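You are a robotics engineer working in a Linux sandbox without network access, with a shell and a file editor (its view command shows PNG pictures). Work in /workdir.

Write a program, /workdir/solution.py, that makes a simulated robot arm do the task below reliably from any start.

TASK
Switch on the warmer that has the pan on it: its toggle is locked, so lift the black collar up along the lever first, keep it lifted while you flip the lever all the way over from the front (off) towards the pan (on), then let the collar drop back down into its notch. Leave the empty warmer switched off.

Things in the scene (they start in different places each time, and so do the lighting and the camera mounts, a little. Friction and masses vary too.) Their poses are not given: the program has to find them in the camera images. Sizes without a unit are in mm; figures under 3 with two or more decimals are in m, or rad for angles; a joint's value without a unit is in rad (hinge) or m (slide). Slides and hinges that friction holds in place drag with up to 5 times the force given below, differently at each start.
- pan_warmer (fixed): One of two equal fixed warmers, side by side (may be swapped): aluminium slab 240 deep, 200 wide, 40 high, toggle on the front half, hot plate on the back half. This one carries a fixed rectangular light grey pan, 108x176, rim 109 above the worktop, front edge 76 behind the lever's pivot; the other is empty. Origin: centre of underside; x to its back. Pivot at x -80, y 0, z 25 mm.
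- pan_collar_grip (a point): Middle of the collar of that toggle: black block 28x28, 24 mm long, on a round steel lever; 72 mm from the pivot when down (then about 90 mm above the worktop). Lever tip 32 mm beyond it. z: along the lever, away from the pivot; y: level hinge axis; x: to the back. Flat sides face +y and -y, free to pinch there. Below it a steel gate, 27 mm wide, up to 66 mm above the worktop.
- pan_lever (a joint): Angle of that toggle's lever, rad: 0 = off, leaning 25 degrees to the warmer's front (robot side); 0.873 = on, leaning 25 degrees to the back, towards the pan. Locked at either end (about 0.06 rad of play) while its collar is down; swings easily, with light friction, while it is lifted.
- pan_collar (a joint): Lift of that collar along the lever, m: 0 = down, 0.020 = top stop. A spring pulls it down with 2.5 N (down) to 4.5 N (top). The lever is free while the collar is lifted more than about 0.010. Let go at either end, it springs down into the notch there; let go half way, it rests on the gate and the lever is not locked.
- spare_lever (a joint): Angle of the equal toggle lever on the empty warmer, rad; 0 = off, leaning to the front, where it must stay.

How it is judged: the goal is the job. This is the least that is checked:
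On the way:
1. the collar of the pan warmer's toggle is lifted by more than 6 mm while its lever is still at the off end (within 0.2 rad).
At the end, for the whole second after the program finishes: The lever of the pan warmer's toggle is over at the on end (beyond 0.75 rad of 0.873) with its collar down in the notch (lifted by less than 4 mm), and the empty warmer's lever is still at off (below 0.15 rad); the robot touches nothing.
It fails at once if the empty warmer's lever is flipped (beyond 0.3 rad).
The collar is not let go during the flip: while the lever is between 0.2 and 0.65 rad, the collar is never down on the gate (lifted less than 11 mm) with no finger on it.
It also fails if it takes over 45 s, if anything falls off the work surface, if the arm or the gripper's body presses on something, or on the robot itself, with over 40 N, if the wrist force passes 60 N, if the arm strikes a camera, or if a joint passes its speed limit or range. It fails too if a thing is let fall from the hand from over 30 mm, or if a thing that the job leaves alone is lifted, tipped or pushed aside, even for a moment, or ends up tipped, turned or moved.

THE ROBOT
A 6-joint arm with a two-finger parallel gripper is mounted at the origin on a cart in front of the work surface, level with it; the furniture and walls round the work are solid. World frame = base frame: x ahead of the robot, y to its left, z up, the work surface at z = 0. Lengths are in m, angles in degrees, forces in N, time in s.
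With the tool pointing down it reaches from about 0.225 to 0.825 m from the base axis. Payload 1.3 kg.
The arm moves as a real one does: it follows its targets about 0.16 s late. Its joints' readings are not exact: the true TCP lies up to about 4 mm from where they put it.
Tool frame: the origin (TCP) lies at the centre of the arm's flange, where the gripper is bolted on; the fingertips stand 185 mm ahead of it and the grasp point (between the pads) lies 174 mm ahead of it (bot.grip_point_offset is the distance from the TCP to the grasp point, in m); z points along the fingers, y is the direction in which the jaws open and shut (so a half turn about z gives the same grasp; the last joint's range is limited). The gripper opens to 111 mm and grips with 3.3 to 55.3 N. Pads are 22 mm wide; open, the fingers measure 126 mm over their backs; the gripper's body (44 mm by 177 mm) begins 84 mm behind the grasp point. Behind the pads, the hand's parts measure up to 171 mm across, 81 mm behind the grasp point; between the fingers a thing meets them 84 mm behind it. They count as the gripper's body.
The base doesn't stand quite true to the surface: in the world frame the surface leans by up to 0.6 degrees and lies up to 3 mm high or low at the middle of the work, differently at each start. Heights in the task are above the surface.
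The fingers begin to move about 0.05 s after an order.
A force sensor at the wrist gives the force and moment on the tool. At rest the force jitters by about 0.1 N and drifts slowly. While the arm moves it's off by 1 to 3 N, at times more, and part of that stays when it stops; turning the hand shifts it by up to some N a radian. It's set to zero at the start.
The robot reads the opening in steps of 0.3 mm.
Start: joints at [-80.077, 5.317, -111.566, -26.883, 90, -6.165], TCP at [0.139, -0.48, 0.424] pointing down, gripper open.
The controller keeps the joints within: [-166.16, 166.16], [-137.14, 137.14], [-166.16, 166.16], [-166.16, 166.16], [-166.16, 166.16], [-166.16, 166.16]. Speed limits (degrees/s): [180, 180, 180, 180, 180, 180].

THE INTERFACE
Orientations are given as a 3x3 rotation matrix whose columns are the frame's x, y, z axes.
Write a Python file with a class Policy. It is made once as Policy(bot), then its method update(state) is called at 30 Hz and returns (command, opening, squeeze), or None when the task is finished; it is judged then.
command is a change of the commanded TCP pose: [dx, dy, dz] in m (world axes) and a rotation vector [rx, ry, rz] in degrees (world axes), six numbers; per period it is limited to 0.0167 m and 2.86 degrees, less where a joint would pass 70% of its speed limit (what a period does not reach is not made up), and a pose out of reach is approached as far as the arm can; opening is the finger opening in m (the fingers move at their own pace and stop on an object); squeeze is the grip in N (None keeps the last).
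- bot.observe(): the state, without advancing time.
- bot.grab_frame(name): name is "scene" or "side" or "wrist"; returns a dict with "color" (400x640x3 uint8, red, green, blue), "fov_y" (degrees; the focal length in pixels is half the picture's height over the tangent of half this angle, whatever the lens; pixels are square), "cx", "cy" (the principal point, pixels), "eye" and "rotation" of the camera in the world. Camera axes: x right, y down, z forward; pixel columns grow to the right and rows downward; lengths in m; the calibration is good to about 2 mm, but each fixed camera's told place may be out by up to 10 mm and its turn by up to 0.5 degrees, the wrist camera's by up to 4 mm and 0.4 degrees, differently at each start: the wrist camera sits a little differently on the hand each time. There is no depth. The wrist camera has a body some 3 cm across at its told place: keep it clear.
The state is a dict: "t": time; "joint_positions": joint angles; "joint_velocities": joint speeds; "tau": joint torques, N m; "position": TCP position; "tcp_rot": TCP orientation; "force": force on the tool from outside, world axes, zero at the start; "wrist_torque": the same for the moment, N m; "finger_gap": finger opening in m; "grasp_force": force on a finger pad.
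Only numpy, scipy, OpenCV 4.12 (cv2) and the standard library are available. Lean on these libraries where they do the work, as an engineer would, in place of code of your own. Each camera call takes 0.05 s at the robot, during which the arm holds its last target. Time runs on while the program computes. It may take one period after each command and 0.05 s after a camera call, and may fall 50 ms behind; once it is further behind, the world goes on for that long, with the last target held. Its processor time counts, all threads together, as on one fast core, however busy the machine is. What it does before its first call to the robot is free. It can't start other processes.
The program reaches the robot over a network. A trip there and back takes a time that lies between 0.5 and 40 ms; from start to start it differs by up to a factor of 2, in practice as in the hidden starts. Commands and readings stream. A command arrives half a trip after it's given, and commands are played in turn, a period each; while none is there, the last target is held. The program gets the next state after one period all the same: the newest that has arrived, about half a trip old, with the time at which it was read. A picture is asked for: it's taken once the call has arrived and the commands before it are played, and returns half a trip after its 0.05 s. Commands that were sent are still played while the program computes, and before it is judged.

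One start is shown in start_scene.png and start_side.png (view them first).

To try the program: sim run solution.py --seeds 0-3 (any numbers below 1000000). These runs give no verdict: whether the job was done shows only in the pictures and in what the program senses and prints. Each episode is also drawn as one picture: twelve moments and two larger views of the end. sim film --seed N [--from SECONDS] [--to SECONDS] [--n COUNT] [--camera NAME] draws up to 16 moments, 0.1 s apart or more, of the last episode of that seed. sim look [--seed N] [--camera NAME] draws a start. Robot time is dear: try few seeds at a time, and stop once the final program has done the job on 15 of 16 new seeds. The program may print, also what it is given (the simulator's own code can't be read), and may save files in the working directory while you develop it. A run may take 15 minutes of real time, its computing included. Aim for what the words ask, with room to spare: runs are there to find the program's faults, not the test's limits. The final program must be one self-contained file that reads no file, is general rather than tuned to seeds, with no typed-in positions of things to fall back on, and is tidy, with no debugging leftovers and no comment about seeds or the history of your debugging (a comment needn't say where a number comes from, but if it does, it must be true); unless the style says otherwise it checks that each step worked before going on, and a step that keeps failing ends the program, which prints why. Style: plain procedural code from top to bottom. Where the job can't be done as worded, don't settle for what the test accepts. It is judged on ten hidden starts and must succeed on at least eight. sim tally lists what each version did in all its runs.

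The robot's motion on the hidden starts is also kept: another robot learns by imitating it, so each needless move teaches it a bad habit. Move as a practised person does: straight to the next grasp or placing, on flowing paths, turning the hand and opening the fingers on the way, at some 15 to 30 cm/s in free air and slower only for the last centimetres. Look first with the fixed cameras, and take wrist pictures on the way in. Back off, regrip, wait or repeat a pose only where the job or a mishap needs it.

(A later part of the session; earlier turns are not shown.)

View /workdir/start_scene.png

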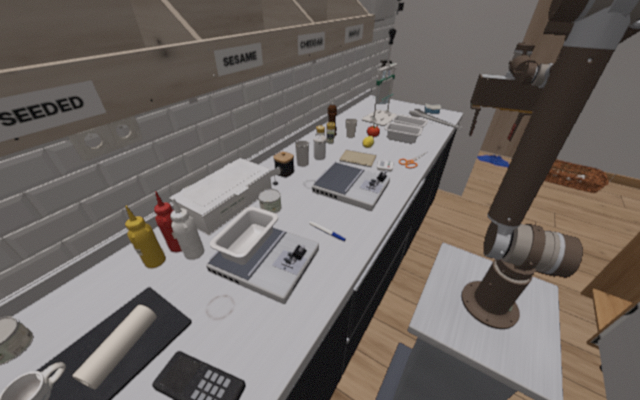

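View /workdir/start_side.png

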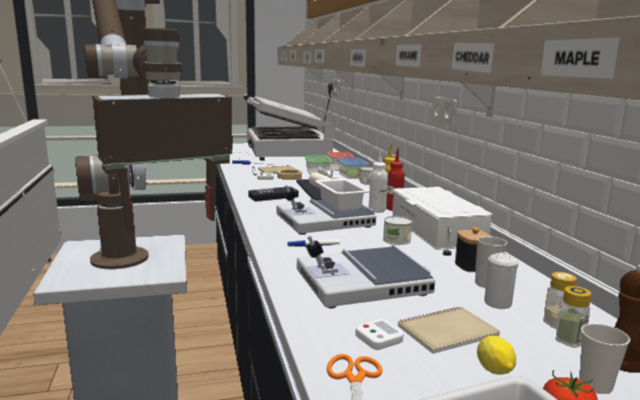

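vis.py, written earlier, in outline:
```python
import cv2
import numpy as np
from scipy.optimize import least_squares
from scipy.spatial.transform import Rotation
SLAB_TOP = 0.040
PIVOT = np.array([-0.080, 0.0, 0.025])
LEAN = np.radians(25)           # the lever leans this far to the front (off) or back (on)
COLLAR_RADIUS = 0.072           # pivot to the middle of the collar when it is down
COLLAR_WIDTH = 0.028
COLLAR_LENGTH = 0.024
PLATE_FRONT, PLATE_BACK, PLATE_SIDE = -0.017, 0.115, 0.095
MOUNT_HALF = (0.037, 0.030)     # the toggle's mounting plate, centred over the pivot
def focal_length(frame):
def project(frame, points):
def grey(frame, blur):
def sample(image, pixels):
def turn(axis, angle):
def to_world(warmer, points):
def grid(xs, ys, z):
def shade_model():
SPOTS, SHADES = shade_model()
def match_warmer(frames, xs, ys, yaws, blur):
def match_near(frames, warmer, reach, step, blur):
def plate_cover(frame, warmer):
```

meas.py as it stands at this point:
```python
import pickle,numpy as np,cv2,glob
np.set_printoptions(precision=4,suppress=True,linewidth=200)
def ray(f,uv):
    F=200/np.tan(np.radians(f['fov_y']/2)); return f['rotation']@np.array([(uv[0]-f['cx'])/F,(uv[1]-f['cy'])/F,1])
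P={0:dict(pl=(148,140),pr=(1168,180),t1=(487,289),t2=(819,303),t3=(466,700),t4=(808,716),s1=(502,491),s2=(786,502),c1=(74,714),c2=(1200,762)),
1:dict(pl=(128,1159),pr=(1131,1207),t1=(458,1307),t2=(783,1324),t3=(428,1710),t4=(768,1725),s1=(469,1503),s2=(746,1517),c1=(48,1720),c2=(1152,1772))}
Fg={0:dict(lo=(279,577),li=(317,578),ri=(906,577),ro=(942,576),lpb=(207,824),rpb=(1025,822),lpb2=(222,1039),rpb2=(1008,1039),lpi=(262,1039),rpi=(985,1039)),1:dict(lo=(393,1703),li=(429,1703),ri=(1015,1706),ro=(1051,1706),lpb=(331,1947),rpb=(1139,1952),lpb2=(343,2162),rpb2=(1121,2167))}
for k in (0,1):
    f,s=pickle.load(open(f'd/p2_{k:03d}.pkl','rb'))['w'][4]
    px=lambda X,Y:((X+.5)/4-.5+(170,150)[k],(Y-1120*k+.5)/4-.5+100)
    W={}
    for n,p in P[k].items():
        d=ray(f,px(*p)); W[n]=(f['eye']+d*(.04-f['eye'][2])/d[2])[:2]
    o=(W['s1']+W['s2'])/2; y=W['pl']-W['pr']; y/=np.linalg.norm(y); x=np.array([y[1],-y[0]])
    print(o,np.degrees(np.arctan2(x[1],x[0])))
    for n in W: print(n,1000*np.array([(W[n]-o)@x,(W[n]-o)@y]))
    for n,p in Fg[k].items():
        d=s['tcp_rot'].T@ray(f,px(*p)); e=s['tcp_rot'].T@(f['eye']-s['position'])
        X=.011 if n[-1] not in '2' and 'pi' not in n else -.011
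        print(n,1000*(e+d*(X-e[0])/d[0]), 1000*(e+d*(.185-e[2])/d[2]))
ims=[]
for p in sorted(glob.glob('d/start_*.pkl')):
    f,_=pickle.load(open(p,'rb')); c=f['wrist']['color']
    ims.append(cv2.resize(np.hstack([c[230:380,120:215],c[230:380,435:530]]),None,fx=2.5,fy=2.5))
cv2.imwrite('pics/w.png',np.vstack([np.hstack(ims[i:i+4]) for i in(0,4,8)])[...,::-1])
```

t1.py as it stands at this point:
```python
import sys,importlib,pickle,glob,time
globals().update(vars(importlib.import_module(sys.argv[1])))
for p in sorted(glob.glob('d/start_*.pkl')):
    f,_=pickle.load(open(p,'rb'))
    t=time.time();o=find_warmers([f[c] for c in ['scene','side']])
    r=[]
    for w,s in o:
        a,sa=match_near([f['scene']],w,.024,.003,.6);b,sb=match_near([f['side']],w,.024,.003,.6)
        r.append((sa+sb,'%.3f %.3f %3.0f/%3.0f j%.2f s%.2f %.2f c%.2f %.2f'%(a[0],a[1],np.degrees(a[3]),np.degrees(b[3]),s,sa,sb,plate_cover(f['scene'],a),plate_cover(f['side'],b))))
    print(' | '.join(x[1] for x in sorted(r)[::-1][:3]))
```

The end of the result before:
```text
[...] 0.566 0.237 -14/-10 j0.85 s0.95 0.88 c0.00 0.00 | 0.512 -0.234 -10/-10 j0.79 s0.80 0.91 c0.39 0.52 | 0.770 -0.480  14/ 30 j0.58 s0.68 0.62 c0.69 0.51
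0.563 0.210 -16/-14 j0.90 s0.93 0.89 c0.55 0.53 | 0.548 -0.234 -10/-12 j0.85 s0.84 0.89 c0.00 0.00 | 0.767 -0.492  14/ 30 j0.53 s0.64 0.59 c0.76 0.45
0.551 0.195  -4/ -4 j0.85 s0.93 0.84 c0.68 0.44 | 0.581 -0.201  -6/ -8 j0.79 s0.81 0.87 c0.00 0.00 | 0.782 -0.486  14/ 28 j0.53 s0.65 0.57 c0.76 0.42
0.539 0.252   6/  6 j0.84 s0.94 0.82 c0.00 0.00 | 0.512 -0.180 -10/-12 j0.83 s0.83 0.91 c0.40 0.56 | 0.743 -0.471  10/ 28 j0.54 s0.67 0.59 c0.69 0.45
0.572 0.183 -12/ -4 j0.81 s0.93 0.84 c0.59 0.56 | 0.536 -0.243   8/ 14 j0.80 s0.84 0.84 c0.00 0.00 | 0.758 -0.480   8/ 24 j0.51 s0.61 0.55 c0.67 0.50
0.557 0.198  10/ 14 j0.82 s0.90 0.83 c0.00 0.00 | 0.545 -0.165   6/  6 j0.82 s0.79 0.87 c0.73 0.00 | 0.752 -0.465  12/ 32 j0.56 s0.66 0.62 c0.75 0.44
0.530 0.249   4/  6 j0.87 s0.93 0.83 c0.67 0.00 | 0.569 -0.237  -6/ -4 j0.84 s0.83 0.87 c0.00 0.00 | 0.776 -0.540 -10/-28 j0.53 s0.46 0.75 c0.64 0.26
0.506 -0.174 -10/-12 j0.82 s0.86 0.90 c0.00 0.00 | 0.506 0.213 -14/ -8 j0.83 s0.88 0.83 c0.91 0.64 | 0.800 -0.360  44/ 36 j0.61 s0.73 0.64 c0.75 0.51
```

```bash
cd /workdir; cat > t2.py <<'E'
from vis import *
import pickle,glob,time
np.set_printoptions(precision=2,suppress=True,linewidth=200)
def segs(L):
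    P,T,I=[],[],[]
    for k,(a,b,n) in enumerate(L):
        a,b=np.array(a),np.array(b)
        P.append(np.linspace(a,b,n));T.append(np.tile((b-a)/np.linalg.norm(b-a),(n,1)));I+= [k]*n
    return np.vstack(P),np.vstack(T),np.array(I)
def model(g,lever,eyey=0):
    pf,ps,mx,my,cw,cx=g; z=.04
    # dark side on the left seen from above (counter-clockwise round dark things)
    A=segs([((pf,.09,z),(pf,-.09,z),24),((pf+.003,-ps,z+.002),(pf+.03,-ps,z+.002),8),((pf+.03,ps,z+.002),(pf+.003,ps,z+.002),8),
      ((-.08+mx,-.026,z),(-.08+mx,.026,z),8),((-.048,my,z),(-.108,my,z),8),((-.108,-my,z),(-.048,-my,z),8)])
    t=.084
    B=segs([((.008,cw,t if eyey<cw else .06),(-.008,cw,t if eyey<cw else .06),8),((-.008,-cw,t if eyey>-cw else .06),(.008,-cw,t if eyey>-cw else .06),8),((-cx,.01,t),(-cx,-.01,t),10)])
    R=turn('y',lever-LEAN)
    return np.vstack([A[0],PIVOT+B[0]@R.T]),np.vstack([A[1],B[1]@R.T]),np.r_[A[2],B[2]+6]
def edges(f,img,w,P,T,r):
    uv=project(f,to_world(w,P)); t=project(f,to_world(w,P+.001*T))-uv
    t/=np.linalg.norm(t,axis=1,keepdims=True); n=np.c_[-t[:,1],t[:,0]]
    s=np.arange(-r-1,r+1.01,.5)
    v=sample(img,uv[:,None]+s[None,:,None]*n[:,None])
    g=v[:,2:]-v[:,:-2]; s=s[1:-1]
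    k=g[:,1:-1].argmax(1)+1; i=np.arange(len(k))
    a,b,c=g[i,k-1],g[i,k],g[i,k+1]
    off=s[k]+.25*np.clip((a-c)/np.minimum(a-2*b+c,-1e-6),-1,1)
    return uv+off[:,None]*n,n,b>2
g0=np.array([-.017,.095,.037,.030,.014,.014])
if __name__=='__main__':
  ims=[];obs=[]
  for k in (0,1):
    L=pickle.load(open(f'd/p2_{k:03d}.pkl','rb')); x,y,yaw=L['coarse']
    for f,s in L['w'][1:]:
        t=time.time()
        w,sc=match_near([f],np.array([x,y,0,yaw]),.033,.003,1.); w0=w.copy()
        p=np.r_[w,0];img=grey(f,.7)
        for r in (8,4,2):
            ey=((f['eye']-p[:3])@turn('z',p[3]))[1]
            P,T,I=model(g0,p[4],ey);uv,n,ok=edges(f,img,p[:4],P,T,r)
            res=lambda p:((project(f,to_world(p[:4],model(g0,p[4],ey)[0]))-uv)*n).sum(1)[ok]
            p=least_squares(res,p,loss='cauchy',f_scale=r/4,x_scale=[.001]*3+[.01]*2,ftol=1e-4).x
        e=res(p)
        print(k,'%.2f %.2f'%(sc,time.time()-t),(w0-p[:4])*[1e3,1e3,1e3,57.3],to_world(p[:4],PIVOT)*1e3,np.degrees(p[3:]),ok.mean().round(2),np.array([np.median(e[I[ok]==j]) for j in range(9)]),e.std().round(2))
        obs.append((k,f,uv,n,ok,ey,p))
        im=cv2.resize(np.clip(f['color']*1.5,0,255).astype('u1'),None,fx=2,fy=2)
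        for q in uv[ok]: cv2.circle(im,tuple(np.round(q*2+.5).astype(int).tolist()),1,(255,0,0),-1)
        ims.append(im[100:700,340:940])
  cv2.imwrite('pics/w.png',np.vstack([np.hstack([ims[i] for i in j]) for j in((0,1,3),(4,5,7))])[...,::-1])
  # pads
  for pth in sorted(glob.glob('d/start_*.pkl')):
    F,st=pickle.load(open(pth,'rb'));f=F['wrist']
    c=cv2.GaussianBlur(f['color'].astype('f4'),(0,0),.7)
    red=(c[...,0]-c[...,1])-1.5*np.abs(c[...,1]-c[...,2])
    m=((red>.22*c[...,0])&(red>6)).astype('u1');m[:200]=0
    m=cv2.morphologyEx(m,cv2.MORPH_CLOSE,np.ones((5,5)))
    cs=sorted(cv2.findContours(m,cv2.RETR_EXTERNAL,cv2.CHAIN_APPROX_NONE)[0],key=cv2.contourArea)[-2:]
    o=[]
    for cc in sorted(cs,key=lambda c:c[0,0,0]):
        M=cv2.moments(cv2.convexHull(cc));o+=[M['m10']/M['m00'],M['m01']/M['m00'],M['m00']]
    print(np.array(o))
E
python3 t2.py
```

View /workdir/pics/w.png

```text
0 0.90 0.04 [3.23 3.74 0.27 2.11] [ 443.79 -236.58   24.73] [12.89 -1.15] 1.0 [-0.09 -0.05  0.06 -0.6  -0.27 -0.48  0.05  0.17 -0.06] 0.48
0 0.91 0.04 [6.23 0.82 0.33 0.13] [ 443.77 -236.64   24.67] [12.87 -0.55] 1.0 [-0.13 -0.07  0.14 -0.43 -0.43 -0.63  0.03  0.18  0.01] 0.41
0 0.92 0.04 [6.19 0.73 0.11 0.12] [ 443.82 -236.56   24.89] [12.88  6.12] 0.96 [-0.09 -0.11  0.14 -0.52 -0.39 -0.84 -0.02  0.27 -0.01] 0.64
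0 0.91 0.03 [6.   0.69 0.12 0.12] [ 444.01 -236.52   24.88] [12.88  4.73] 0.94 [-0.12 -0.14  0.1  -0.52 -0.65 -0.84  0.22  0.56 -0.16] 0.65
1 0.91 0.04 [ 5.67  4.26 -2.18  1.12] [441.12 206.54  27.18] [-12.12   0.53] 1.0 [-0.11 -3.11 -0.05 -0.5  -0.68 -0.26  1.36  0.68  0.04] 1.06
1 0.89 0.03 [ 4.39  4.36 -0.18  2.84] [442.31 206.05  25.18] [-11.84   0.01] 1.0 [-0.12  0.11 -0.13 -0.52 -0.42 -0.5   0.47  0.24 -0.01] 0.46
1 0.89 0.04 [ 2.45  4.64 -2.17  5.08] [441.32 206.1   27.17] [-12.08  -0.85] 1.0 [-0.1  -2.65 -0.06 -0.74 -0.54 -0.19  0.74  0.45 -0.01] 0.9
1 0.90 0.05 [ 2.5   4.47 -2.15  5.13] [441.28 206.34  27.15] [-12.13   0.56] 1.0 [-0.12 -2.43  0.03 -0.67 -0.77 -0.2   1.43  0.33  0.01] 0.89
[ 176.38  300.95 3540.5   485.64  299.54 3587.5 ]
[ 170.31  303.97 3625.    478.24  307.01 2835.5 ]
[ 180.58  304.57 3387.5   483.59  304.24 3388.  ]
[ 180.42  306.21 3429.5   487.19  303.69 3564.  ]
[ 181.22  289.49 3352.5   485.38  289.84 3418.  ]
[ 180.4   293.93 3188.5   481.2   293.55 2951.  ]
[ 178.28  303.69 3619.5   489.92  301.77 3753.5 ]
[ 174.    301.14 3623.    481.93  298.85 3441.5 ]
[ 173.66  302.03 3416.    474.    299.74 3137.  ]
[ 180.45  301.37 3305.    489.99  302.1  3245.  ]
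[ 173.64  301.8  3585.5   480.64  301.84 3395.  ]
[ 183.07  303.9  3346.5   484.21  303.72 3367.5 ]
```

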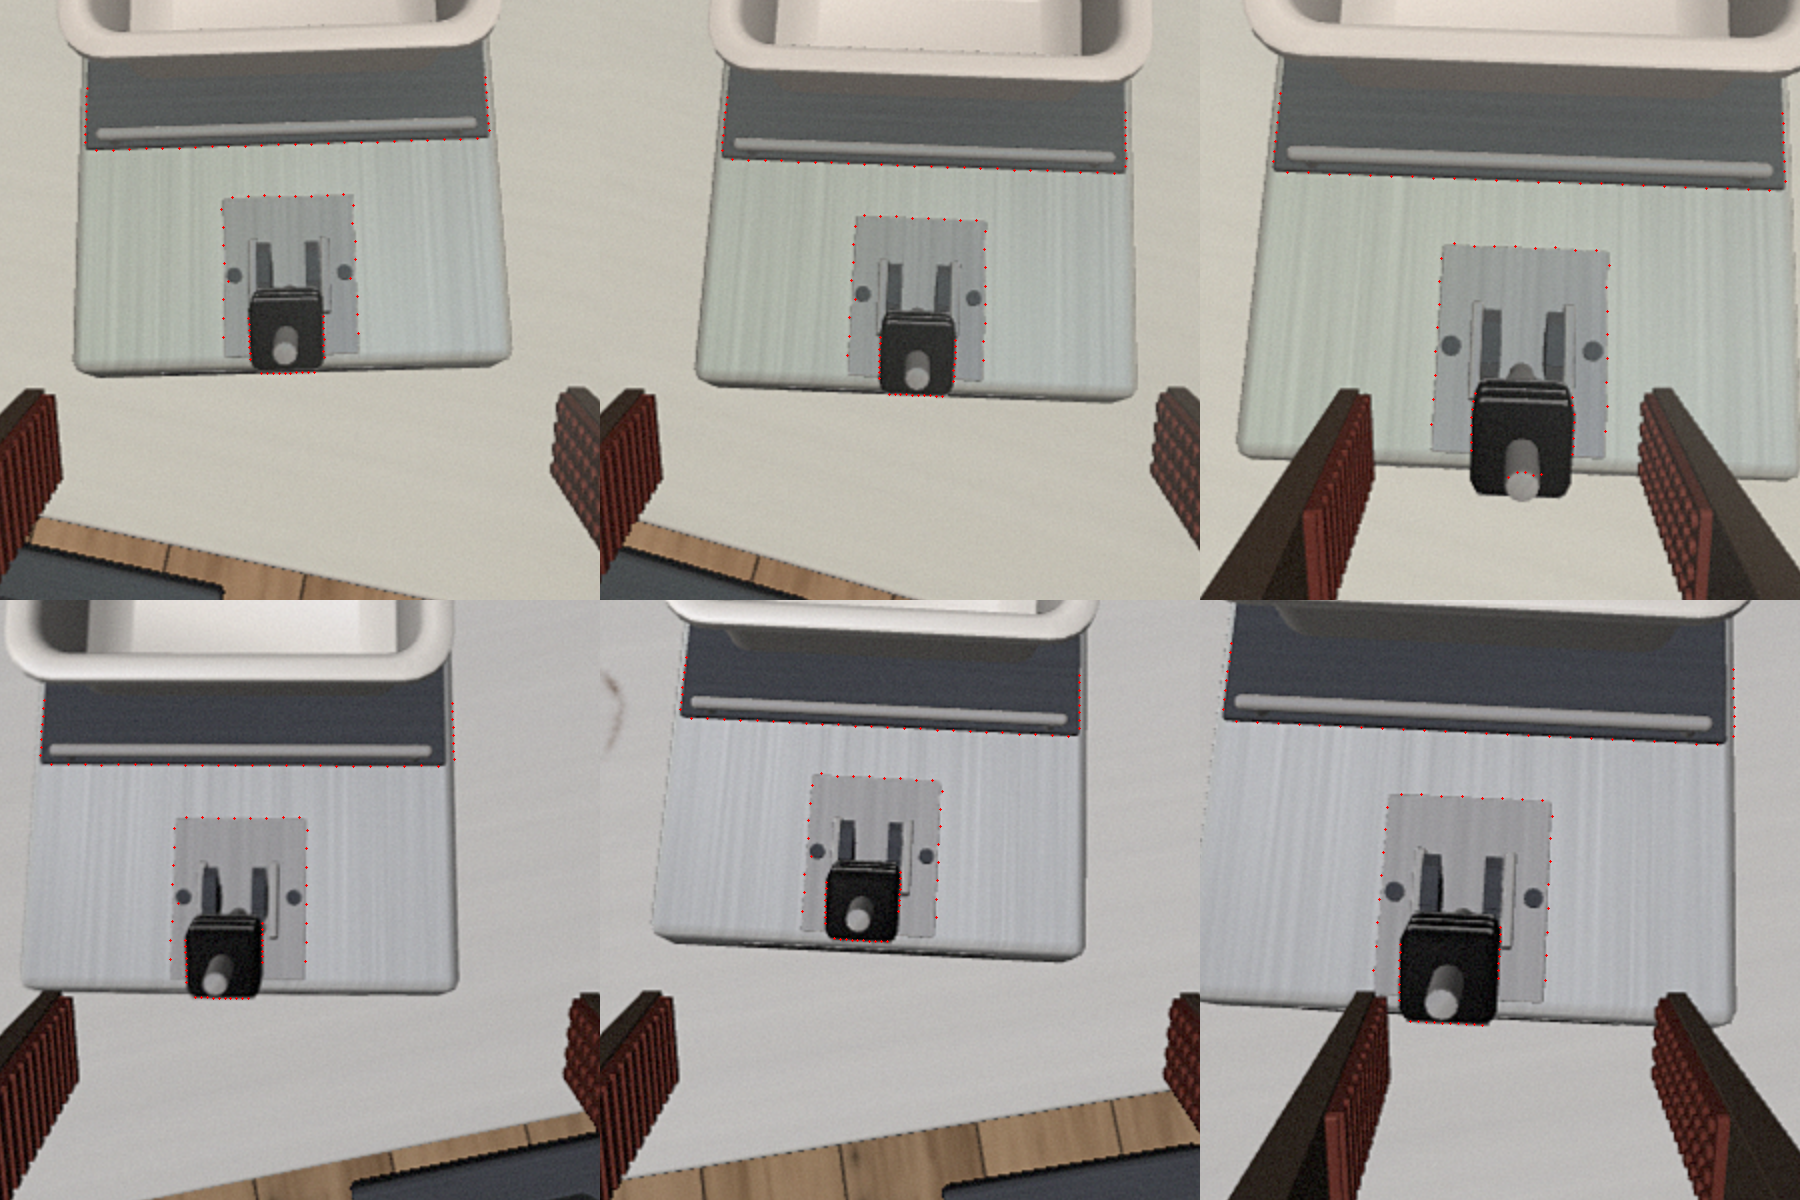

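```bash
cd /workdir; cat > t3.py <<'E'
from vis import *
import pickle,glob,time
np.set_printoptions(precision=2,suppress=True,linewidth=200)
ims=[];O=[]
for pth in sorted(glob.glob('d/start_*.pkl')):
    F,st=pickle.load(open(pth,'rb'));f=F['wrist']
    r,g,b=cv2.split(cv2.GaussianBlur(f['color'].astype('f4'),(0,0),.7))
    red=(r-g)-1.3*np.abs(g-b)
    m=(red>0.18*np.percentile(red[200:],99.5)).astype('u1');m[:200]=0
    m=cv2.morphologyEx(m,cv2.MORPH_OPEN,np.ones((3,3)))
    cs=sorted(cv2.findContours(m,cv2.RETR_EXTERNAL,cv2.CHAIN_APPROX_NONE)[0],key=cv2.contourArea)[-2:]
    o=[];im=f['color'].copy()
    for cc in sorted(cs,key=lambda c:c[0,0,0]):
        h=cv2.convexHull(cc);M=cv2.moments(h);o+=[M['m10']/M['m00'],M['m01']/M['m00'],M['m00']]
        cv2.polylines(im,[h],True,(0,255,0))
    print(np.array(o),o[3]-o[0],o[4]-o[1],np.percentile(red[200:],99.5));O.append(o)
    ims.append(cv2.resize(np.hstack([im[230:380,120:215],im[230:380,435:530]]),None,fx=2.5,fy=2.5))
cv2.imwrite('pics/w.png',np.vstack([np.hstack(ims[i:i+4]) for i in(0,4,8)])[...,::-1])
o=np.mean(O,0);print(o)
Rc=np.array([0.0002,-0.9643,-0.265,1.,0.0002,0.0001,0,-0.265,0.9643]).reshape(3,3);e=np.array([0.0763,-0.004,0.0201])
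D=[Rc@[(u-f['cx'])/focal_length(f),(v-f['cy'])/focal_length(f),1] for u,v in(o[:2],o[3:5])]
for z in (.150,.152,.154,.156):print([1e3*(e+d*(z-e[2])/d[2]) for d in D])
E
python3 t3.py
```

View /workdir/pics/w.png

```text
[ 176.25  300.9  3599.    485.81  299.63 3685.5 ] 309.5611388658223 -1.2623663079808125 39.618153
[ 170.18  303.72 3667.    476.63  302.32 3378.5 ] 306.44933566992984 -1.3937649149093545 43.1172
[ 180.3   304.59 3369.5   483.6   304.52 3478.  ] 303.30246300753555 -0.0702493671098523 39.550392
[ 180.31  306.31 3467.5   487.25  303.58 3678.  ] 306.94356936853364 -2.734333140052513 35.255882
[ 181.03  289.64 3364.    485.21  289.54 3484.5 ] 304.1786688737115 -0.10041157013387192 55.36187
[ 180.25  293.78 3281.    480.86  291.73 3251.5 ] 300.6067138434486 -2.0475204052852973 49.278107
[ 177.97  303.86 3627.5   489.96  301.74 3825.  ] 311.9882913293965 -2.119049232067482 49.83976
[ 173.83  301.17 3602.    481.83  299.05 3482.5 ] 307.9954839638025 -2.115593654000122 49.44617
[ 173.44  301.88 3473.    473.93  299.7  3252.5 ] 300.49767796948146 -2.1766200503293476 37.29171
[ 180.65  300.66 3445.5   489.26  299.88 3610.5 ] 308.6097154193061 -0.7807794511529664 48.205658
[ 173.32  301.94 3587.5   480.57  302.05 3481.5 ] 307.2498747469409 0.10399994795790235 47.24935
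[ 182.89  304.04 3355.    484.38  303.84 3493.  ] 301.48381219183807 -0.20175710159941218 42.83283
[ 177.54  301.04 3486.54  483.27  299.8  3508.42]
[array([  1.57, -56.42, 150.  ]), array([  2.1 ,  55.88, 150.  ])]
[array([  0.42, -57.22, 152.  ]), array([  0.96,  56.8 , 152.  ])]
[array([ -0.73, -58.03, 154.  ]), array([ -0.18,  57.73, 154.  ])]
[array([ -1.88, -58.84, 156.  ]), array([ -1.32,  58.65, 156.  ])]
```

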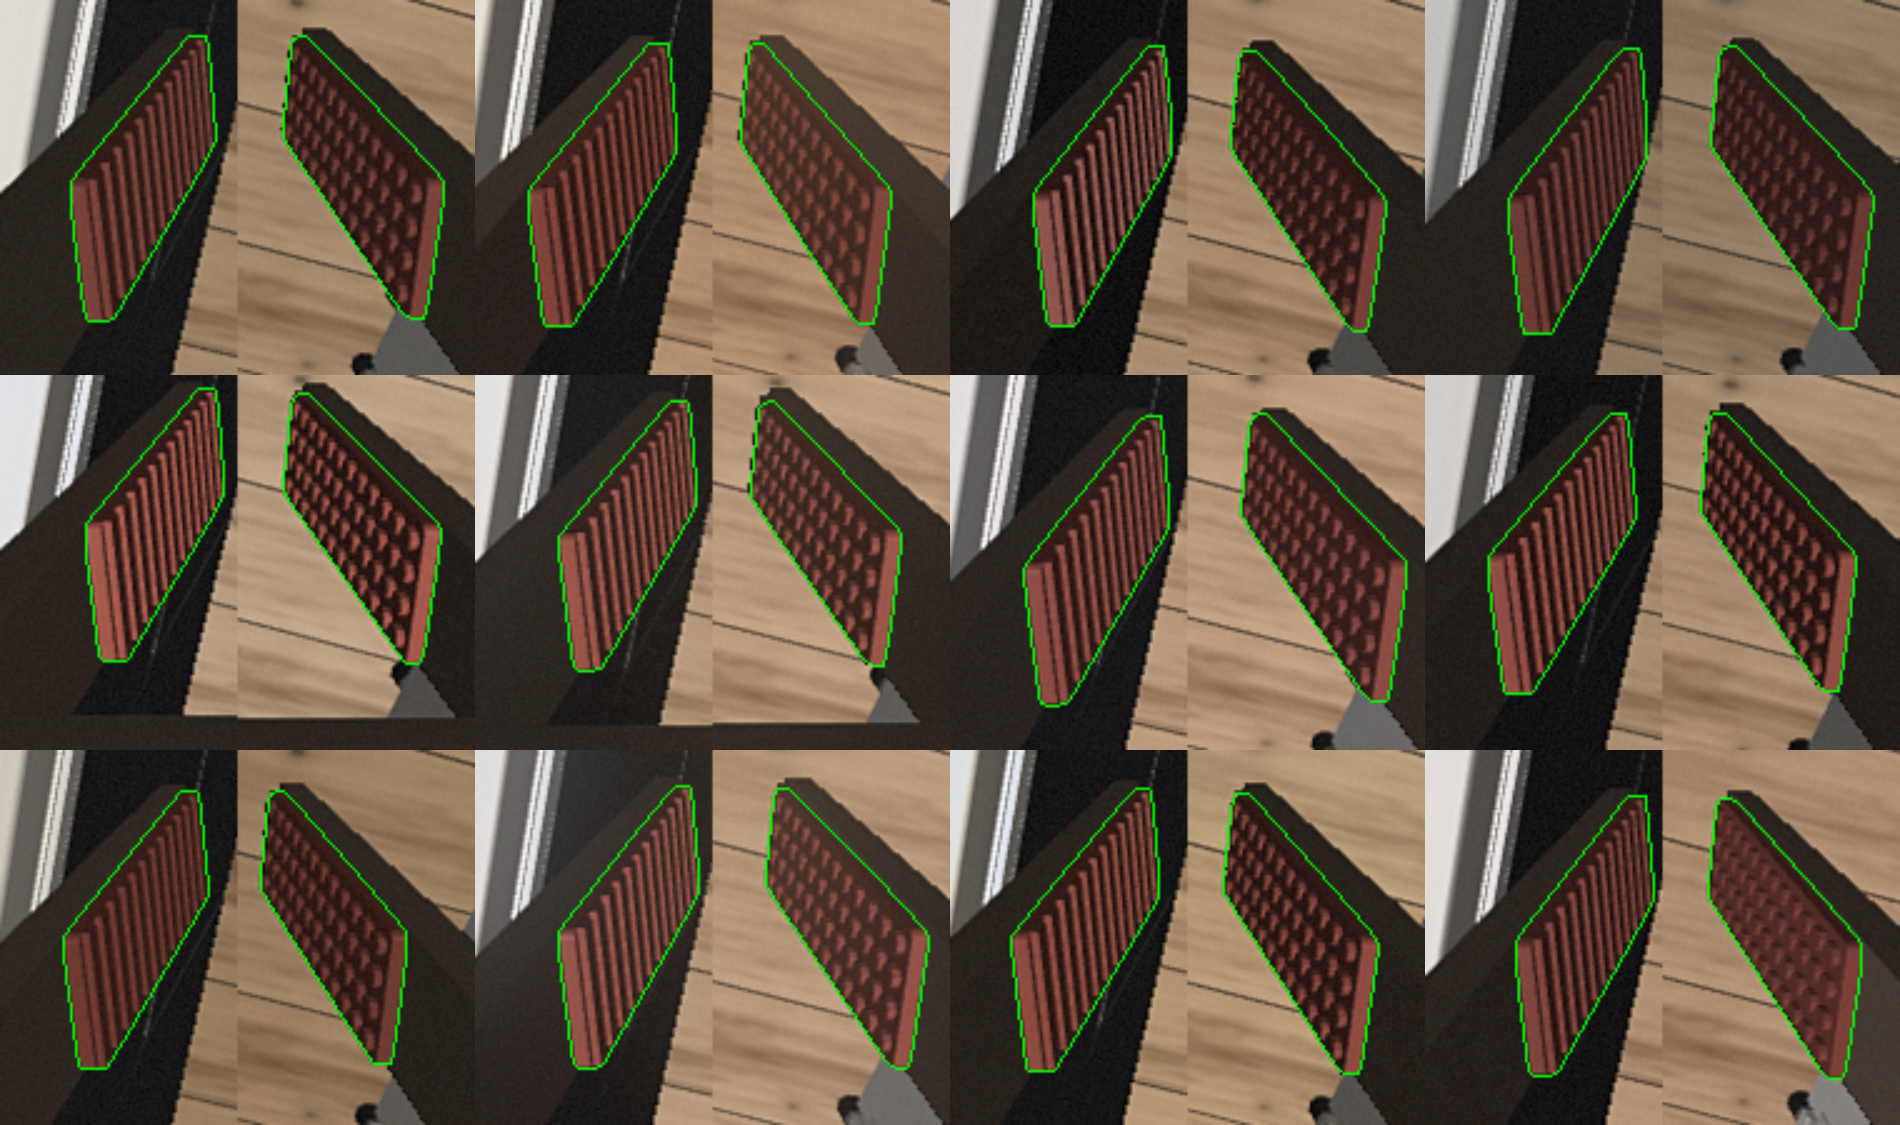

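```bash
cd /workdir; cat > solution.py <<'E'
"""Switch on the warmer that carries the pan: lift the toggle's collar, flip the lever, seat the collar.

The fixed cameras find the two warmers and the pan; the wrist camera fixes the toggle's place on the
way in. The hand pinches the collar in line with the lever and turns with it about the pivot.
Functions that move the arm are generators: they yield one command per period.
"""
from types import SimpleNamespace

import cv2
import numpy as np
from scipy.interpolate import BPoly
from scipy.optimize import least_squares
from scipy.spatial.transform import Rotation

cv2.setNumThreads(1)

# The warmer, in its own frame (x to its back, origin under its middle). Metres and radians.
SLAB_TOP = 0.040
PLATE_FRONT, PLATE_SIDE = -0.017, 0.095    # the dark hot plate
MOUNT_BACK, MOUNT_SIDE = -0.0427, 0.0304   # the grey plate under the toggle
PIVOT = np.array([-0.080, 0.0, 0.025])
OFF, ON = 0.0, 0.873                       # lever angles; upright is half way
COLLAR_RADIUS = 0.072                      # pivot to the middle of the collar when it is down
COLLAR_WIDTH, COLLAR_LENGTH = 0.028, 0.024
LIFT = 0.0165                              # between the gate (0.010) and the top stop (0.020)

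# The robot.
PERIOD = 1 / 30
MAX_STEP, MAX_TURN = 0.016, np.radians(2.8)
START_TCP, START_YAW = np.array([0.139, -0.480, 0.424]), np.radians(-73.912)
PAD_MIDDLES = np.array([[0.0005, -0.057, 0.152], [0.0005, 0.057, 0.152]])   # tool frame, fully open
CRUISE, SPEED_UP, SLOW_DOWN = 0.28, 0.7, 0.2   # m/s, m/s^2, m/s^2
OPENING, SQUEEZE = 0.056, 25.0
ATTEMPTS = 3


class Failure(Exception):
    """A step that cannot be made to work; it ends the program."""


# ------------------------------------------------------------------ geometry
# A warmer's pose is an array (x, y, z, yaw).

def turn(axis, angle):
    return Rotation.from_rotvec(angle * np.eye(3)["xyz".index(axis)]).as_matrix()


def to_world(warmer, points):
    return points @ turn("z", warmer[3]).T + warmer[:3]


def lever_axes(warmer, angle):
    """Columns: towards the back, along the hinge, up along the lever."""
    return turn("z", warmer[3]) @ turn("y", angle - ON / 2)


def collar_grip(warmer, angle, lift):
    """Grasp point and tool orientation that hold the collar, the fingers pointing down the lever."""
    axes = lever_axes(warmer, angle)
    return to_world(warmer, PIVOT) + axes[:, 2] * (COLLAR_RADIUS + lift), axes @ turn("x", np.pi)


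def grid(xs, ys, z):
    return np.array([(x, y, z) for x in xs for y in ys])


def ease(share):
    share = np.clip(share, 0, 1)
    return share * share * (3 - 2 * share)


# ------------------------------------------------------------------ pictures

def lens(frame):
    """The matrix that takes a world direction to homogeneous pixel coordinates."""
    focal = frame["color"].shape[0] / 2 / np.tan(np.radians(frame["fov_y"] / 2))
    return np.array([[focal, 0, frame["cx"]], [0, focal, frame["cy"]], [0, 0, 1]]) @ frame["rotation"].T


def project(frame, points):
    seen = (points - frame["eye"]) @ lens(frame).T
    return seen[..., :2] / seen[..., 2:]


def grey(frame):
    image = cv2.cvtColor(frame["color"], cv2.COLOR_RGB2GRAY).astype(np.float32)
    return cv2.GaussianBlur(image, (0, 0), 0.7)


def sample(image, pixels):
    return cv2.remap(image, pixels.astype(np.float32), None, cv2.INTER_LINEAR, borderMode=cv2.BORDER_REPLICATE)


# ------------------------------------------------------------------ finding the warmers

def shade_model():
    """Spots on a switched-off warmer that a pan hardly hides, and their shades (zero mean, unit norm)."""
    across = np.linspace(-0.085, 0.085, 9)
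    spread = (-0.008, 0.0, 0.008)
    slab = np.vstack([grid((-0.025, -0.036), across, SLAB_TOP),
                      grid(np.linspace(-0.11, -0.05, 4), (-0.088, -0.07, 0.07, 0.088), SLAB_TOP),
                      grid((-0.1, -0.06), (-0.045, 0.045), SLAB_TOP)])
    plate = np.vstack([grid((0.0, 0.008), across, SLAB_TOP),
                       grid(np.linspace(0.02, 0.105, 5), (-0.088, 0.088), SLAB_TOP)])
    gate = grid((-0.086, -0.074), (-0.01, 0.01), 0.058)
    collar = PIVOT + grid(spread, spread, COLLAR_RADIUS) @ turn("y", OFF - ON / 2).T
    parts = (slab, plate, gate, collar)
    shades = np.repeat((1.0, 0.4, 0.35, 0.1), [len(part) for part in parts])
    shades -= shades.mean()
    return np.vstack(parts), (shades / np.linalg.norm(shades)).astype(np.float32)


SPOTS, SHADES = shade_model()


def match_shades(frame, xs, ys, yaws):
    """Correlate the shade model with a picture over a grid of poses. Returns the poses and their scores."""
    image, matrix, places = grey(frame), lens(frame), grid(xs, ys, 0.0)
    origins = (matrix @ (places - frame["eye"]).T).astype(np.float32)
    scores = []
    for yaw in yaws:
        u, v, depth = origins[:, :, None] + (matrix @ turn("z", yaw) @ SPOTS.T).astype(np.float32)[:, None]
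        values = cv2.remap(image, u / depth, v / depth, cv2.INTER_LINEAR, borderMode=cv2.BORDER_REPLICATE)
        values -= values.mean(axis=1, keepdims=True)
        scores.append(values @ SHADES / (np.linalg.norm(values, axis=1) + 10))
    poses = np.column_stack([np.tile(places, (len(yaws), 1)), np.repeat(yaws, len(places))])
    return poses, np.concatenate(scores)


def match_near(frame, warmer):
    shifts = np.linspace(-0.033, 0.033, 23)
    yaws = warmer[3] + np.radians(np.linspace(-10, 10, 11))
    poses, scores = match_shades(frame, warmer[0] + shifts, warmer[1] + shifts, yaws)
    return poses[scores.argmax()], scores.max()


def plate_cover(frame, warmer):
    """Share of the hot plate that looks lighter than the bare strip along its front."""
    rows = np.r_[-0.032, 0.002, np.linspace(0.025, 0.1, 8)]
    spots = grid(rows, np.linspace(-0.075, 0.075, 11), SLAB_TOP)
    values = sample(grey(frame), project(frame, to_world(warmer, spots)).reshape(len(rows), -1, 2))
    slab, bare = np.median(values[:2], axis=1)
    return np.mean(values[2:] > bare + 0.2 * (slab - bare))


def find_pan_warmer(bot):
    """Search the worktop within reach for the two warmers and return the rough pose of the one with the pan."""
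    search = np.arange(0.3, 0.825, 0.012), np.arange(-0.6, 0.6, 0.012), np.radians(np.arange(-28, 29, 8))
    for _ in range(ATTEMPTS):
        scene, side = bot.grab_frame("scene"), bot.grab_frame("side")
        poses, scores = match_shades(scene, *search)
        scores += match_shades(side, *search)[1]
        found = []
        for _ in range(4):
            guess = poses[scores.argmax()]
            scores[np.linalg.norm(poses[:, :2] - guess[:2], axis=1) < 0.15] = -np.inf
            (in_scene, scene_score), (in_side, side_score) = match_near(scene, guess), match_near(side, guess)
            found.append(SimpleNamespace(pose=in_scene, score=(scene_score + side_score) / 2,
                                         cover=plate_cover(scene, in_scene)))
        pair = sorted(found, key=lambda warmer: warmer.score)[-2:]
        empty, loaded = sorted(pair, key=lambda warmer: warmer.cover)
        if pair[0].score > 0.72 and loaded.cover > empty.cover + 0.15:
            return loaded.pose
    raise Failure("the fixed cameras do not show one warmer with a pan and one without")


# ------------------------------------------------------------------ the wrist camera

def calibrate_wrist_camera(bot):
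    """How far the camera is from its told place (camera axes), judged by the two red finger pads."""
    for _ in range(ATTEMPTS):
        frame, state = bot.grab_frame("wrist"), bot.observe()
        red, green, blue = cv2.split(cv2.GaussianBlur(frame["color"].astype(np.float32), (0, 0), 0.7))
        redness = red - green - 1.3 * np.abs(green - blue)
        half = len(redness) // 2
        mask = (redness > 0.18 * np.percentile(redness[half:], 99.5)).astype(np.uint8)
        mask[:half] = 0
        mask = cv2.morphologyEx(mask, cv2.MORPH_OPEN, np.ones((3, 3), np.uint8))
        outlines = cv2.findContours(mask, cv2.RETR_EXTERNAL, cv2.CHAIN_APPROX_SIMPLE)[0]
        if len(outlines) < 2:
            continue
        moments = [cv2.moments(cv2.convexHull(pad)) for pad in sorted(outlines, key=cv2.contourArea)[-2:]]
        seen = np.array(sorted((m["m10"] / m["m00"], m["m01"] / m["m00"]) for m in moments))
        pads = state["position"] + PAD_MIDDLES @ state["tcp_rot"].T
        shift = least_squares(lambda s: (project(frame, pads - frame["rotation"] @ s) - seen).ravel(),
                              np.zeros(3), x_scale=0.001).x
        if np.abs(shift).max() < 0.008:
            return shift
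    raise Failure("the wrist camera does not show the finger pads where they should be")


def wrist_picture(arm):
    frame = arm.bot.grab_frame("wrist")
    return dict(frame, eye=frame["eye"] + frame["rotation"] @ arm.camera_shift)


def edge_model():
    """Points on the outlines of a switched-off warmer's dark parts, with anticlockwise tangents."""
    def on_collar(x, y):
        return PIVOT + turn("y", OFF - ON / 2) @ (x, y, COLLAR_RADIUS + COLLAR_LENGTH / 2)

    half, plate_top = COLLAR_WIDTH / 2, SLAB_TOP + 0.002
    edges = [((PLATE_FRONT, 0.09, SLAB_TOP), (PLATE_FRONT, -0.09, SLAB_TOP), 24),
             ((-0.014, -PLATE_SIDE, plate_top), (0.012, -PLATE_SIDE, plate_top), 12),
             ((0.012, PLATE_SIDE, plate_top), (-0.014, PLATE_SIDE, plate_top), 12),
             ((MOUNT_BACK, -0.026, SLAB_TOP), (MOUNT_BACK, 0.026, SLAB_TOP), 8),
             ((-0.048, MOUNT_SIDE, SLAB_TOP), (-0.108, MOUNT_SIDE, SLAB_TOP), 8),
             ((-0.108, -MOUNT_SIDE, SLAB_TOP), (-0.048, -MOUNT_SIDE, SLAB_TOP), 8),
             (on_collar(0.008, half), on_collar(-0.008, half), 8),
             (on_collar(-0.008, -half), on_collar(0.008, -half), 8)]
    points = np.vstack([np.linspace(a, b, count) for a, b, count in edges])
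    tangents = np.vstack([np.tile(np.subtract(b, a), (count, 1)) for a, b, count in edges])
    return points, tangents / np.linalg.norm(tangents, axis=1, keepdims=True)


EDGE_POINTS, EDGE_TANGENTS = edge_model()


def fit_edges(frame, warmer):
    """Refine the pose against a wrist picture. Returns it and the share of edge points that fit."""
    linear = grey(frame)
    relative = np.log(linear + 10)   # favours the edge of a dark part over lighter edges beside it
    for image, reach in ((relative, 8), (relative, 4), (linear, 1.5)):
        pixels = project(frame, to_world(warmer, EDGE_POINTS))
        along = project(frame, to_world(warmer, EDGE_POINTS + 0.001 * EDGE_TANGENTS)) - pixels
        outward = along[:, ::-1] * (-1, 1) / np.linalg.norm(along, axis=1, keepdims=True)
        offsets = np.arange(-reach, reach + 0.1, 0.25)
        rays = pixels[:, None] + offsets[:, None] * outward[:, None]
        rise = sample(image, rays + 0.7 * outward[:, None]) - sample(image, rays - 0.7 * outward[:, None])
        edges = pixels + offsets[rise.argmax(axis=1), None] * outward
        fit = least_squares(lambda pose: np.sum((project(frame, to_world(pose, EDGE_POINTS)) - edges) * outward, 1),
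                            warmer, loss="soft_l1", f_scale=reach / 5, x_scale=(1, 1, 1, 10), ftol=1e-3)
        warmer = fit.x
    return warmer, np.mean(np.abs(fit.fun) < 0.8)


def locate_toggle(arm, warmer, rough):
    for _ in range(ATTEMPTS):
        frame = wrist_picture(arm)
        pose, share = fit_edges(frame, match_near(frame, warmer)[0] if rough else warmer)
        if share > 0.7 and abs(pose[2]) < 0.015:
            return pose
        rough = True
    raise Failure("the wrist camera does not show the toggle where the warmer was seen")


# ------------------------------------------------------------------ moving

def command(arm, point, axes):
    """Send the grasp point and the tool's axes towards a pose for one period, and take the next state."""
    step = point - axes[:, 2] * arm.bot.grip_point_offset - arm.tcp
    spin = Rotation.from_matrix(axes @ arm.axes.T).as_rotvec()
    scale = 1 / max(1, np.linalg.norm(step) / MAX_STEP, np.linalg.norm(spin) / MAX_TURN)
    arm.tcp = arm.tcp + scale * step
    arm.axes = Rotation.from_rotvec(scale * spin).as_matrix() @ arm.axes
    arm.state = yield np.r_[scale * step, np.degrees(scale * spin)], arm.opening, SQUEEZE


def commanded_point(arm):
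    return arm.tcp + arm.axes[:, 2] * arm.bot.grip_point_offset


def measured_point(arm):
    return arm.state["position"] + arm.state["tcp_rot"][:, 2] * arm.bot.grip_point_offset


def approach(arm, warmer):
    """Sweep over to the toggle and down its lever in one curve, with two wrist pictures on the way in.

    Returns the refined pose of the warmer.
    """
    start, start_axes = commanded_point(arm), arm.axes
    shares = np.linspace(0, 1, 200)
    looks, aim, share, speed = [0.15, 0.07], warmer, 0.0, 0.0
    arm.opening = OPENING
    while share < 1:
        aim = aim + 0.25 * (warmer - aim)
        goal, axes = collar_grip(aim, OFF, 0)
        up = -axes[:, 2] * min(0.2, np.linalg.norm(goal - start))
        bow = (start + goal + up) / 2
        bow[:2] *= max(1, np.linalg.norm(goal[:2]) / np.linalg.norm(bow[:2]))   # keeps clear of the base
        curve = BPoly(np.array([start, bow, goal + up, goal + up / 2, goal])[:, None], (0, 1))
        lengths = np.r_[0, np.cumsum(np.linalg.norm(np.diff(curve(shares), axis=0), axis=1))]
        done = np.interp(share, shares, lengths)
        speed = min(CRUISE, speed + SPEED_UP * PERIOD, np.sqrt(2 * SLOW_DOWN * (lengths[-1] - done)) + 0.005)
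        done += speed * PERIOD
        share = np.interp(done, lengths, shares)
        spin = Rotation.from_matrix(axes @ start_axes.T).as_rotvec() * ease(done / max(lengths[-1] - 0.1, 0.02))
        yield from command(arm, curve(share), Rotation.from_rotvec(spin).as_matrix() @ start_axes)
        if looks and lengths[-1] - done < looks[0]:
            warmer = locate_toggle(arm, warmer, rough=len(looks) == 2)
            looks.pop(0)
    return warmer


def hold(arm, warmer, angle, lift):
    yield from command(arm, *collar_grip(warmer, angle, lift))


def switch_on(bot):
    arm = SimpleNamespace(bot=bot, state=(yield), tcp=START_TCP, opening=OPENING,
                          axes=turn("z", START_YAW) @ turn("x", np.pi))
    warmer = find_pan_warmer(bot)
    arm.camera_shift = calibrate_wrist_camera(bot)
    warmer = yield from approach(arm, warmer)
    bot.warmer = warmer
    for i in range(8): yield from hold(arm, warmer, OFF, 0)
    arm.opening = 0.0
    for i in range(20): yield from hold(arm, warmer, OFF, 0)
    for i in range(20): yield from hold(arm, warmer, OFF, LIFT * ease(i / 15))
    for i in range(70): yield from hold(arm, warmer, ON * ease(i / 60), LIFT)
    for i in range(25): yield from hold(arm, warmer, ON, LIFT * (1 - ease(i / 15)))
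    arm.opening = OPENING
    for i in range(12): yield from hold(arm, warmer, ON, 0)
    wrist_picture(arm)
    for i in range(30): yield from hold(arm, warmer, ON, 0.06 * ease(i / 20))
    wrist_picture(arm)


class Policy:
    def __init__(self, bot):
        self.job = switch_on(bot)
        next(self.job)

    def update(self, state):
        try:
            return self.job.send(state)
        except Failure as failure:
            print("Stopped:", failure)
        except StopIteration:
            pass
        return None
E
sed -i 's/^    bot.warmer = warmer\n//; /bot.warmer = warmer/d' solution.py
cat > tail.py <<'E'

import pickle,glob,time
np.set_printoptions(precision=2,suppress=True,linewidth=200)
LOG=dict(st=[],fr=[],fit=[],cg=[None])
_cmd,_fit,_cal,_find,_cg=command,fit_edges,calibrate_wrist_camera,find_pan_warmer,collar_grip
def collar_grip(w,a,l):
    LOG['cg'][0]=(w.copy(),a,l); return _cg(w,a,l)
def command(arm,p,a):
    yield from _cmd(arm,p,a)
    LOG['st'].append(dict(arm.state,cp=commanded_point(arm),ca=arm.axes,mp=measured_point(arm),op=arm.opening,cg=LOG['cg'][0]))
def fit_edges(f,w):
    r=_fit(f,w); LOG['fit'].append(r); print('fit',to_world(r[0],PIVOT)*1e3,np.degrees(r[0][3]).round(2),r[1].round(2),'moved',(r[0]-w)*[1e3,1e3,1e3,57.3]); return r
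def calibrate_wrist_camera(b):
    r=_cal(b); LOG['shift']=r; print('shift',r*1e3); return r
def find_pan_warmer(b):
    r=_find(b); LOG['coarse']=r; print('coarse',to_world(r,PIVOT)*1e3,np.degrees(r[3]).round(1)); return r
class Spy:
    def __init__(s,b): s.b=b; s.grip_point_offset=b.grip_point_offset; s.observe=b.observe
    def grab_frame(s,n):
        f=s.b.grab_frame(n); LOG['fr'].append((n,f)); return f
_P=Policy
class Policy(_P):
    def __init__(s,b): _P.__init__(s,Spy(b))
    def update(s,st):
        r=_P.update(s,st)
        if r is None:
            k='%d'%(time.time()*1000%1e8); pickle.dump(LOG,open(f'/workdir/d/r_{k}.pkl','wb')); print('log',k)
        return r
E
cat > show.py <<'E'
import pickle,sys,numpy as np
from solution import *
np.set_printoptions(precision=1,suppress=True,linewidth=200)
L=pickle.load(open(f'd/r_{sys.argv[1]}.pkl','rb')); w=L['fit'][-1][0]; st=int(sys.argv[2])
piv=to_world(w,PIVOT);Z=turn('z',w[3])
def pol(p):
    q=(p-piv)@Z; return np.array([np.degrees(np.arctan2(q[0],q[2])+ON/2),q[1]*1e3,(np.hypot(q[0],q[2])-.072)*1e3])
for i,s in enumerate(L['st']):
    m=pol(s['mp'])
    if m[2]<160 and abs(m[1])<60 and i%st==0:
        z=-s['tcp_rot'][:,2]@Z
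        print('%.2f'%s['t'],'cmd',pol(s['cp']),'meas',m,'hand %.1f'%np.degrees(np.arctan2(z[0],z[2])+ON/2),'F',s['force']@lever_axes(w,np.radians(m[0])),'gap %.1f %.1f'%(s['finger_gap']*1e3,s['grasp_force']))
q=np.array([s['joint_positions'] for s in L['st']]);print(q.min(0),q.max(0))
E
cat solution.py tail.py > dev.py; sim run dev.py --seeds 1-2
```

```text
seed 1: ran (10.23 s)
  peaks (forces smoothed over 0.04 s; joint_speed as a share of its limit): {'wrist_N': 7.06, 'joint_speed': 0.35}
  printed:
    coarse [ 442.78 -221.13   25.  ] 8.0
    shift [ 2.8  -1.18 -2.04]
    fit [ 445.16 -238.93   26.79] 13.08 0.89 moved [ 1.08 -1.83  1.79 -0.92]
    fit [ 445.4  -238.87   26.74] 12.82 0.98 moved [ 0.32 -0.28 -0.05 -0.25]
    log 14006995
seed 2: ran (11.75 s)
  peaks (forces smoothed over 0.04 s; joint_speed as a share of its limit): {'wrist_N': 8.01, 'joint_speed': 0.35}
  printed:
    coarse [434.75 220.63  25.  ] -12.0
    shift [-0.24 -2.14 -3.39]
    fit [444.06 206.37  27.71] -11.15 0.67 moved [-2.45  1.91  2.71  2.85]
    fit [443.95 206.52  27.72] -11.26 0.69 moved [0.41 4.89 2.72 2.74]
    fit [443.68 206.08  28.49] -11.38 0.7 moved [0.1  4.3  3.49 4.62]
    fit [443.96 206.6   28.3 ] -11.79 0.99 moved [ 0.17 -0.04 -0.18 -0.41]
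    log 14008478
seed 1 drawn, picture: /workdir/pics/film_16_1.png
seed 2 drawn, picture: /workdir/pics/film_16_2.png
2 run
```

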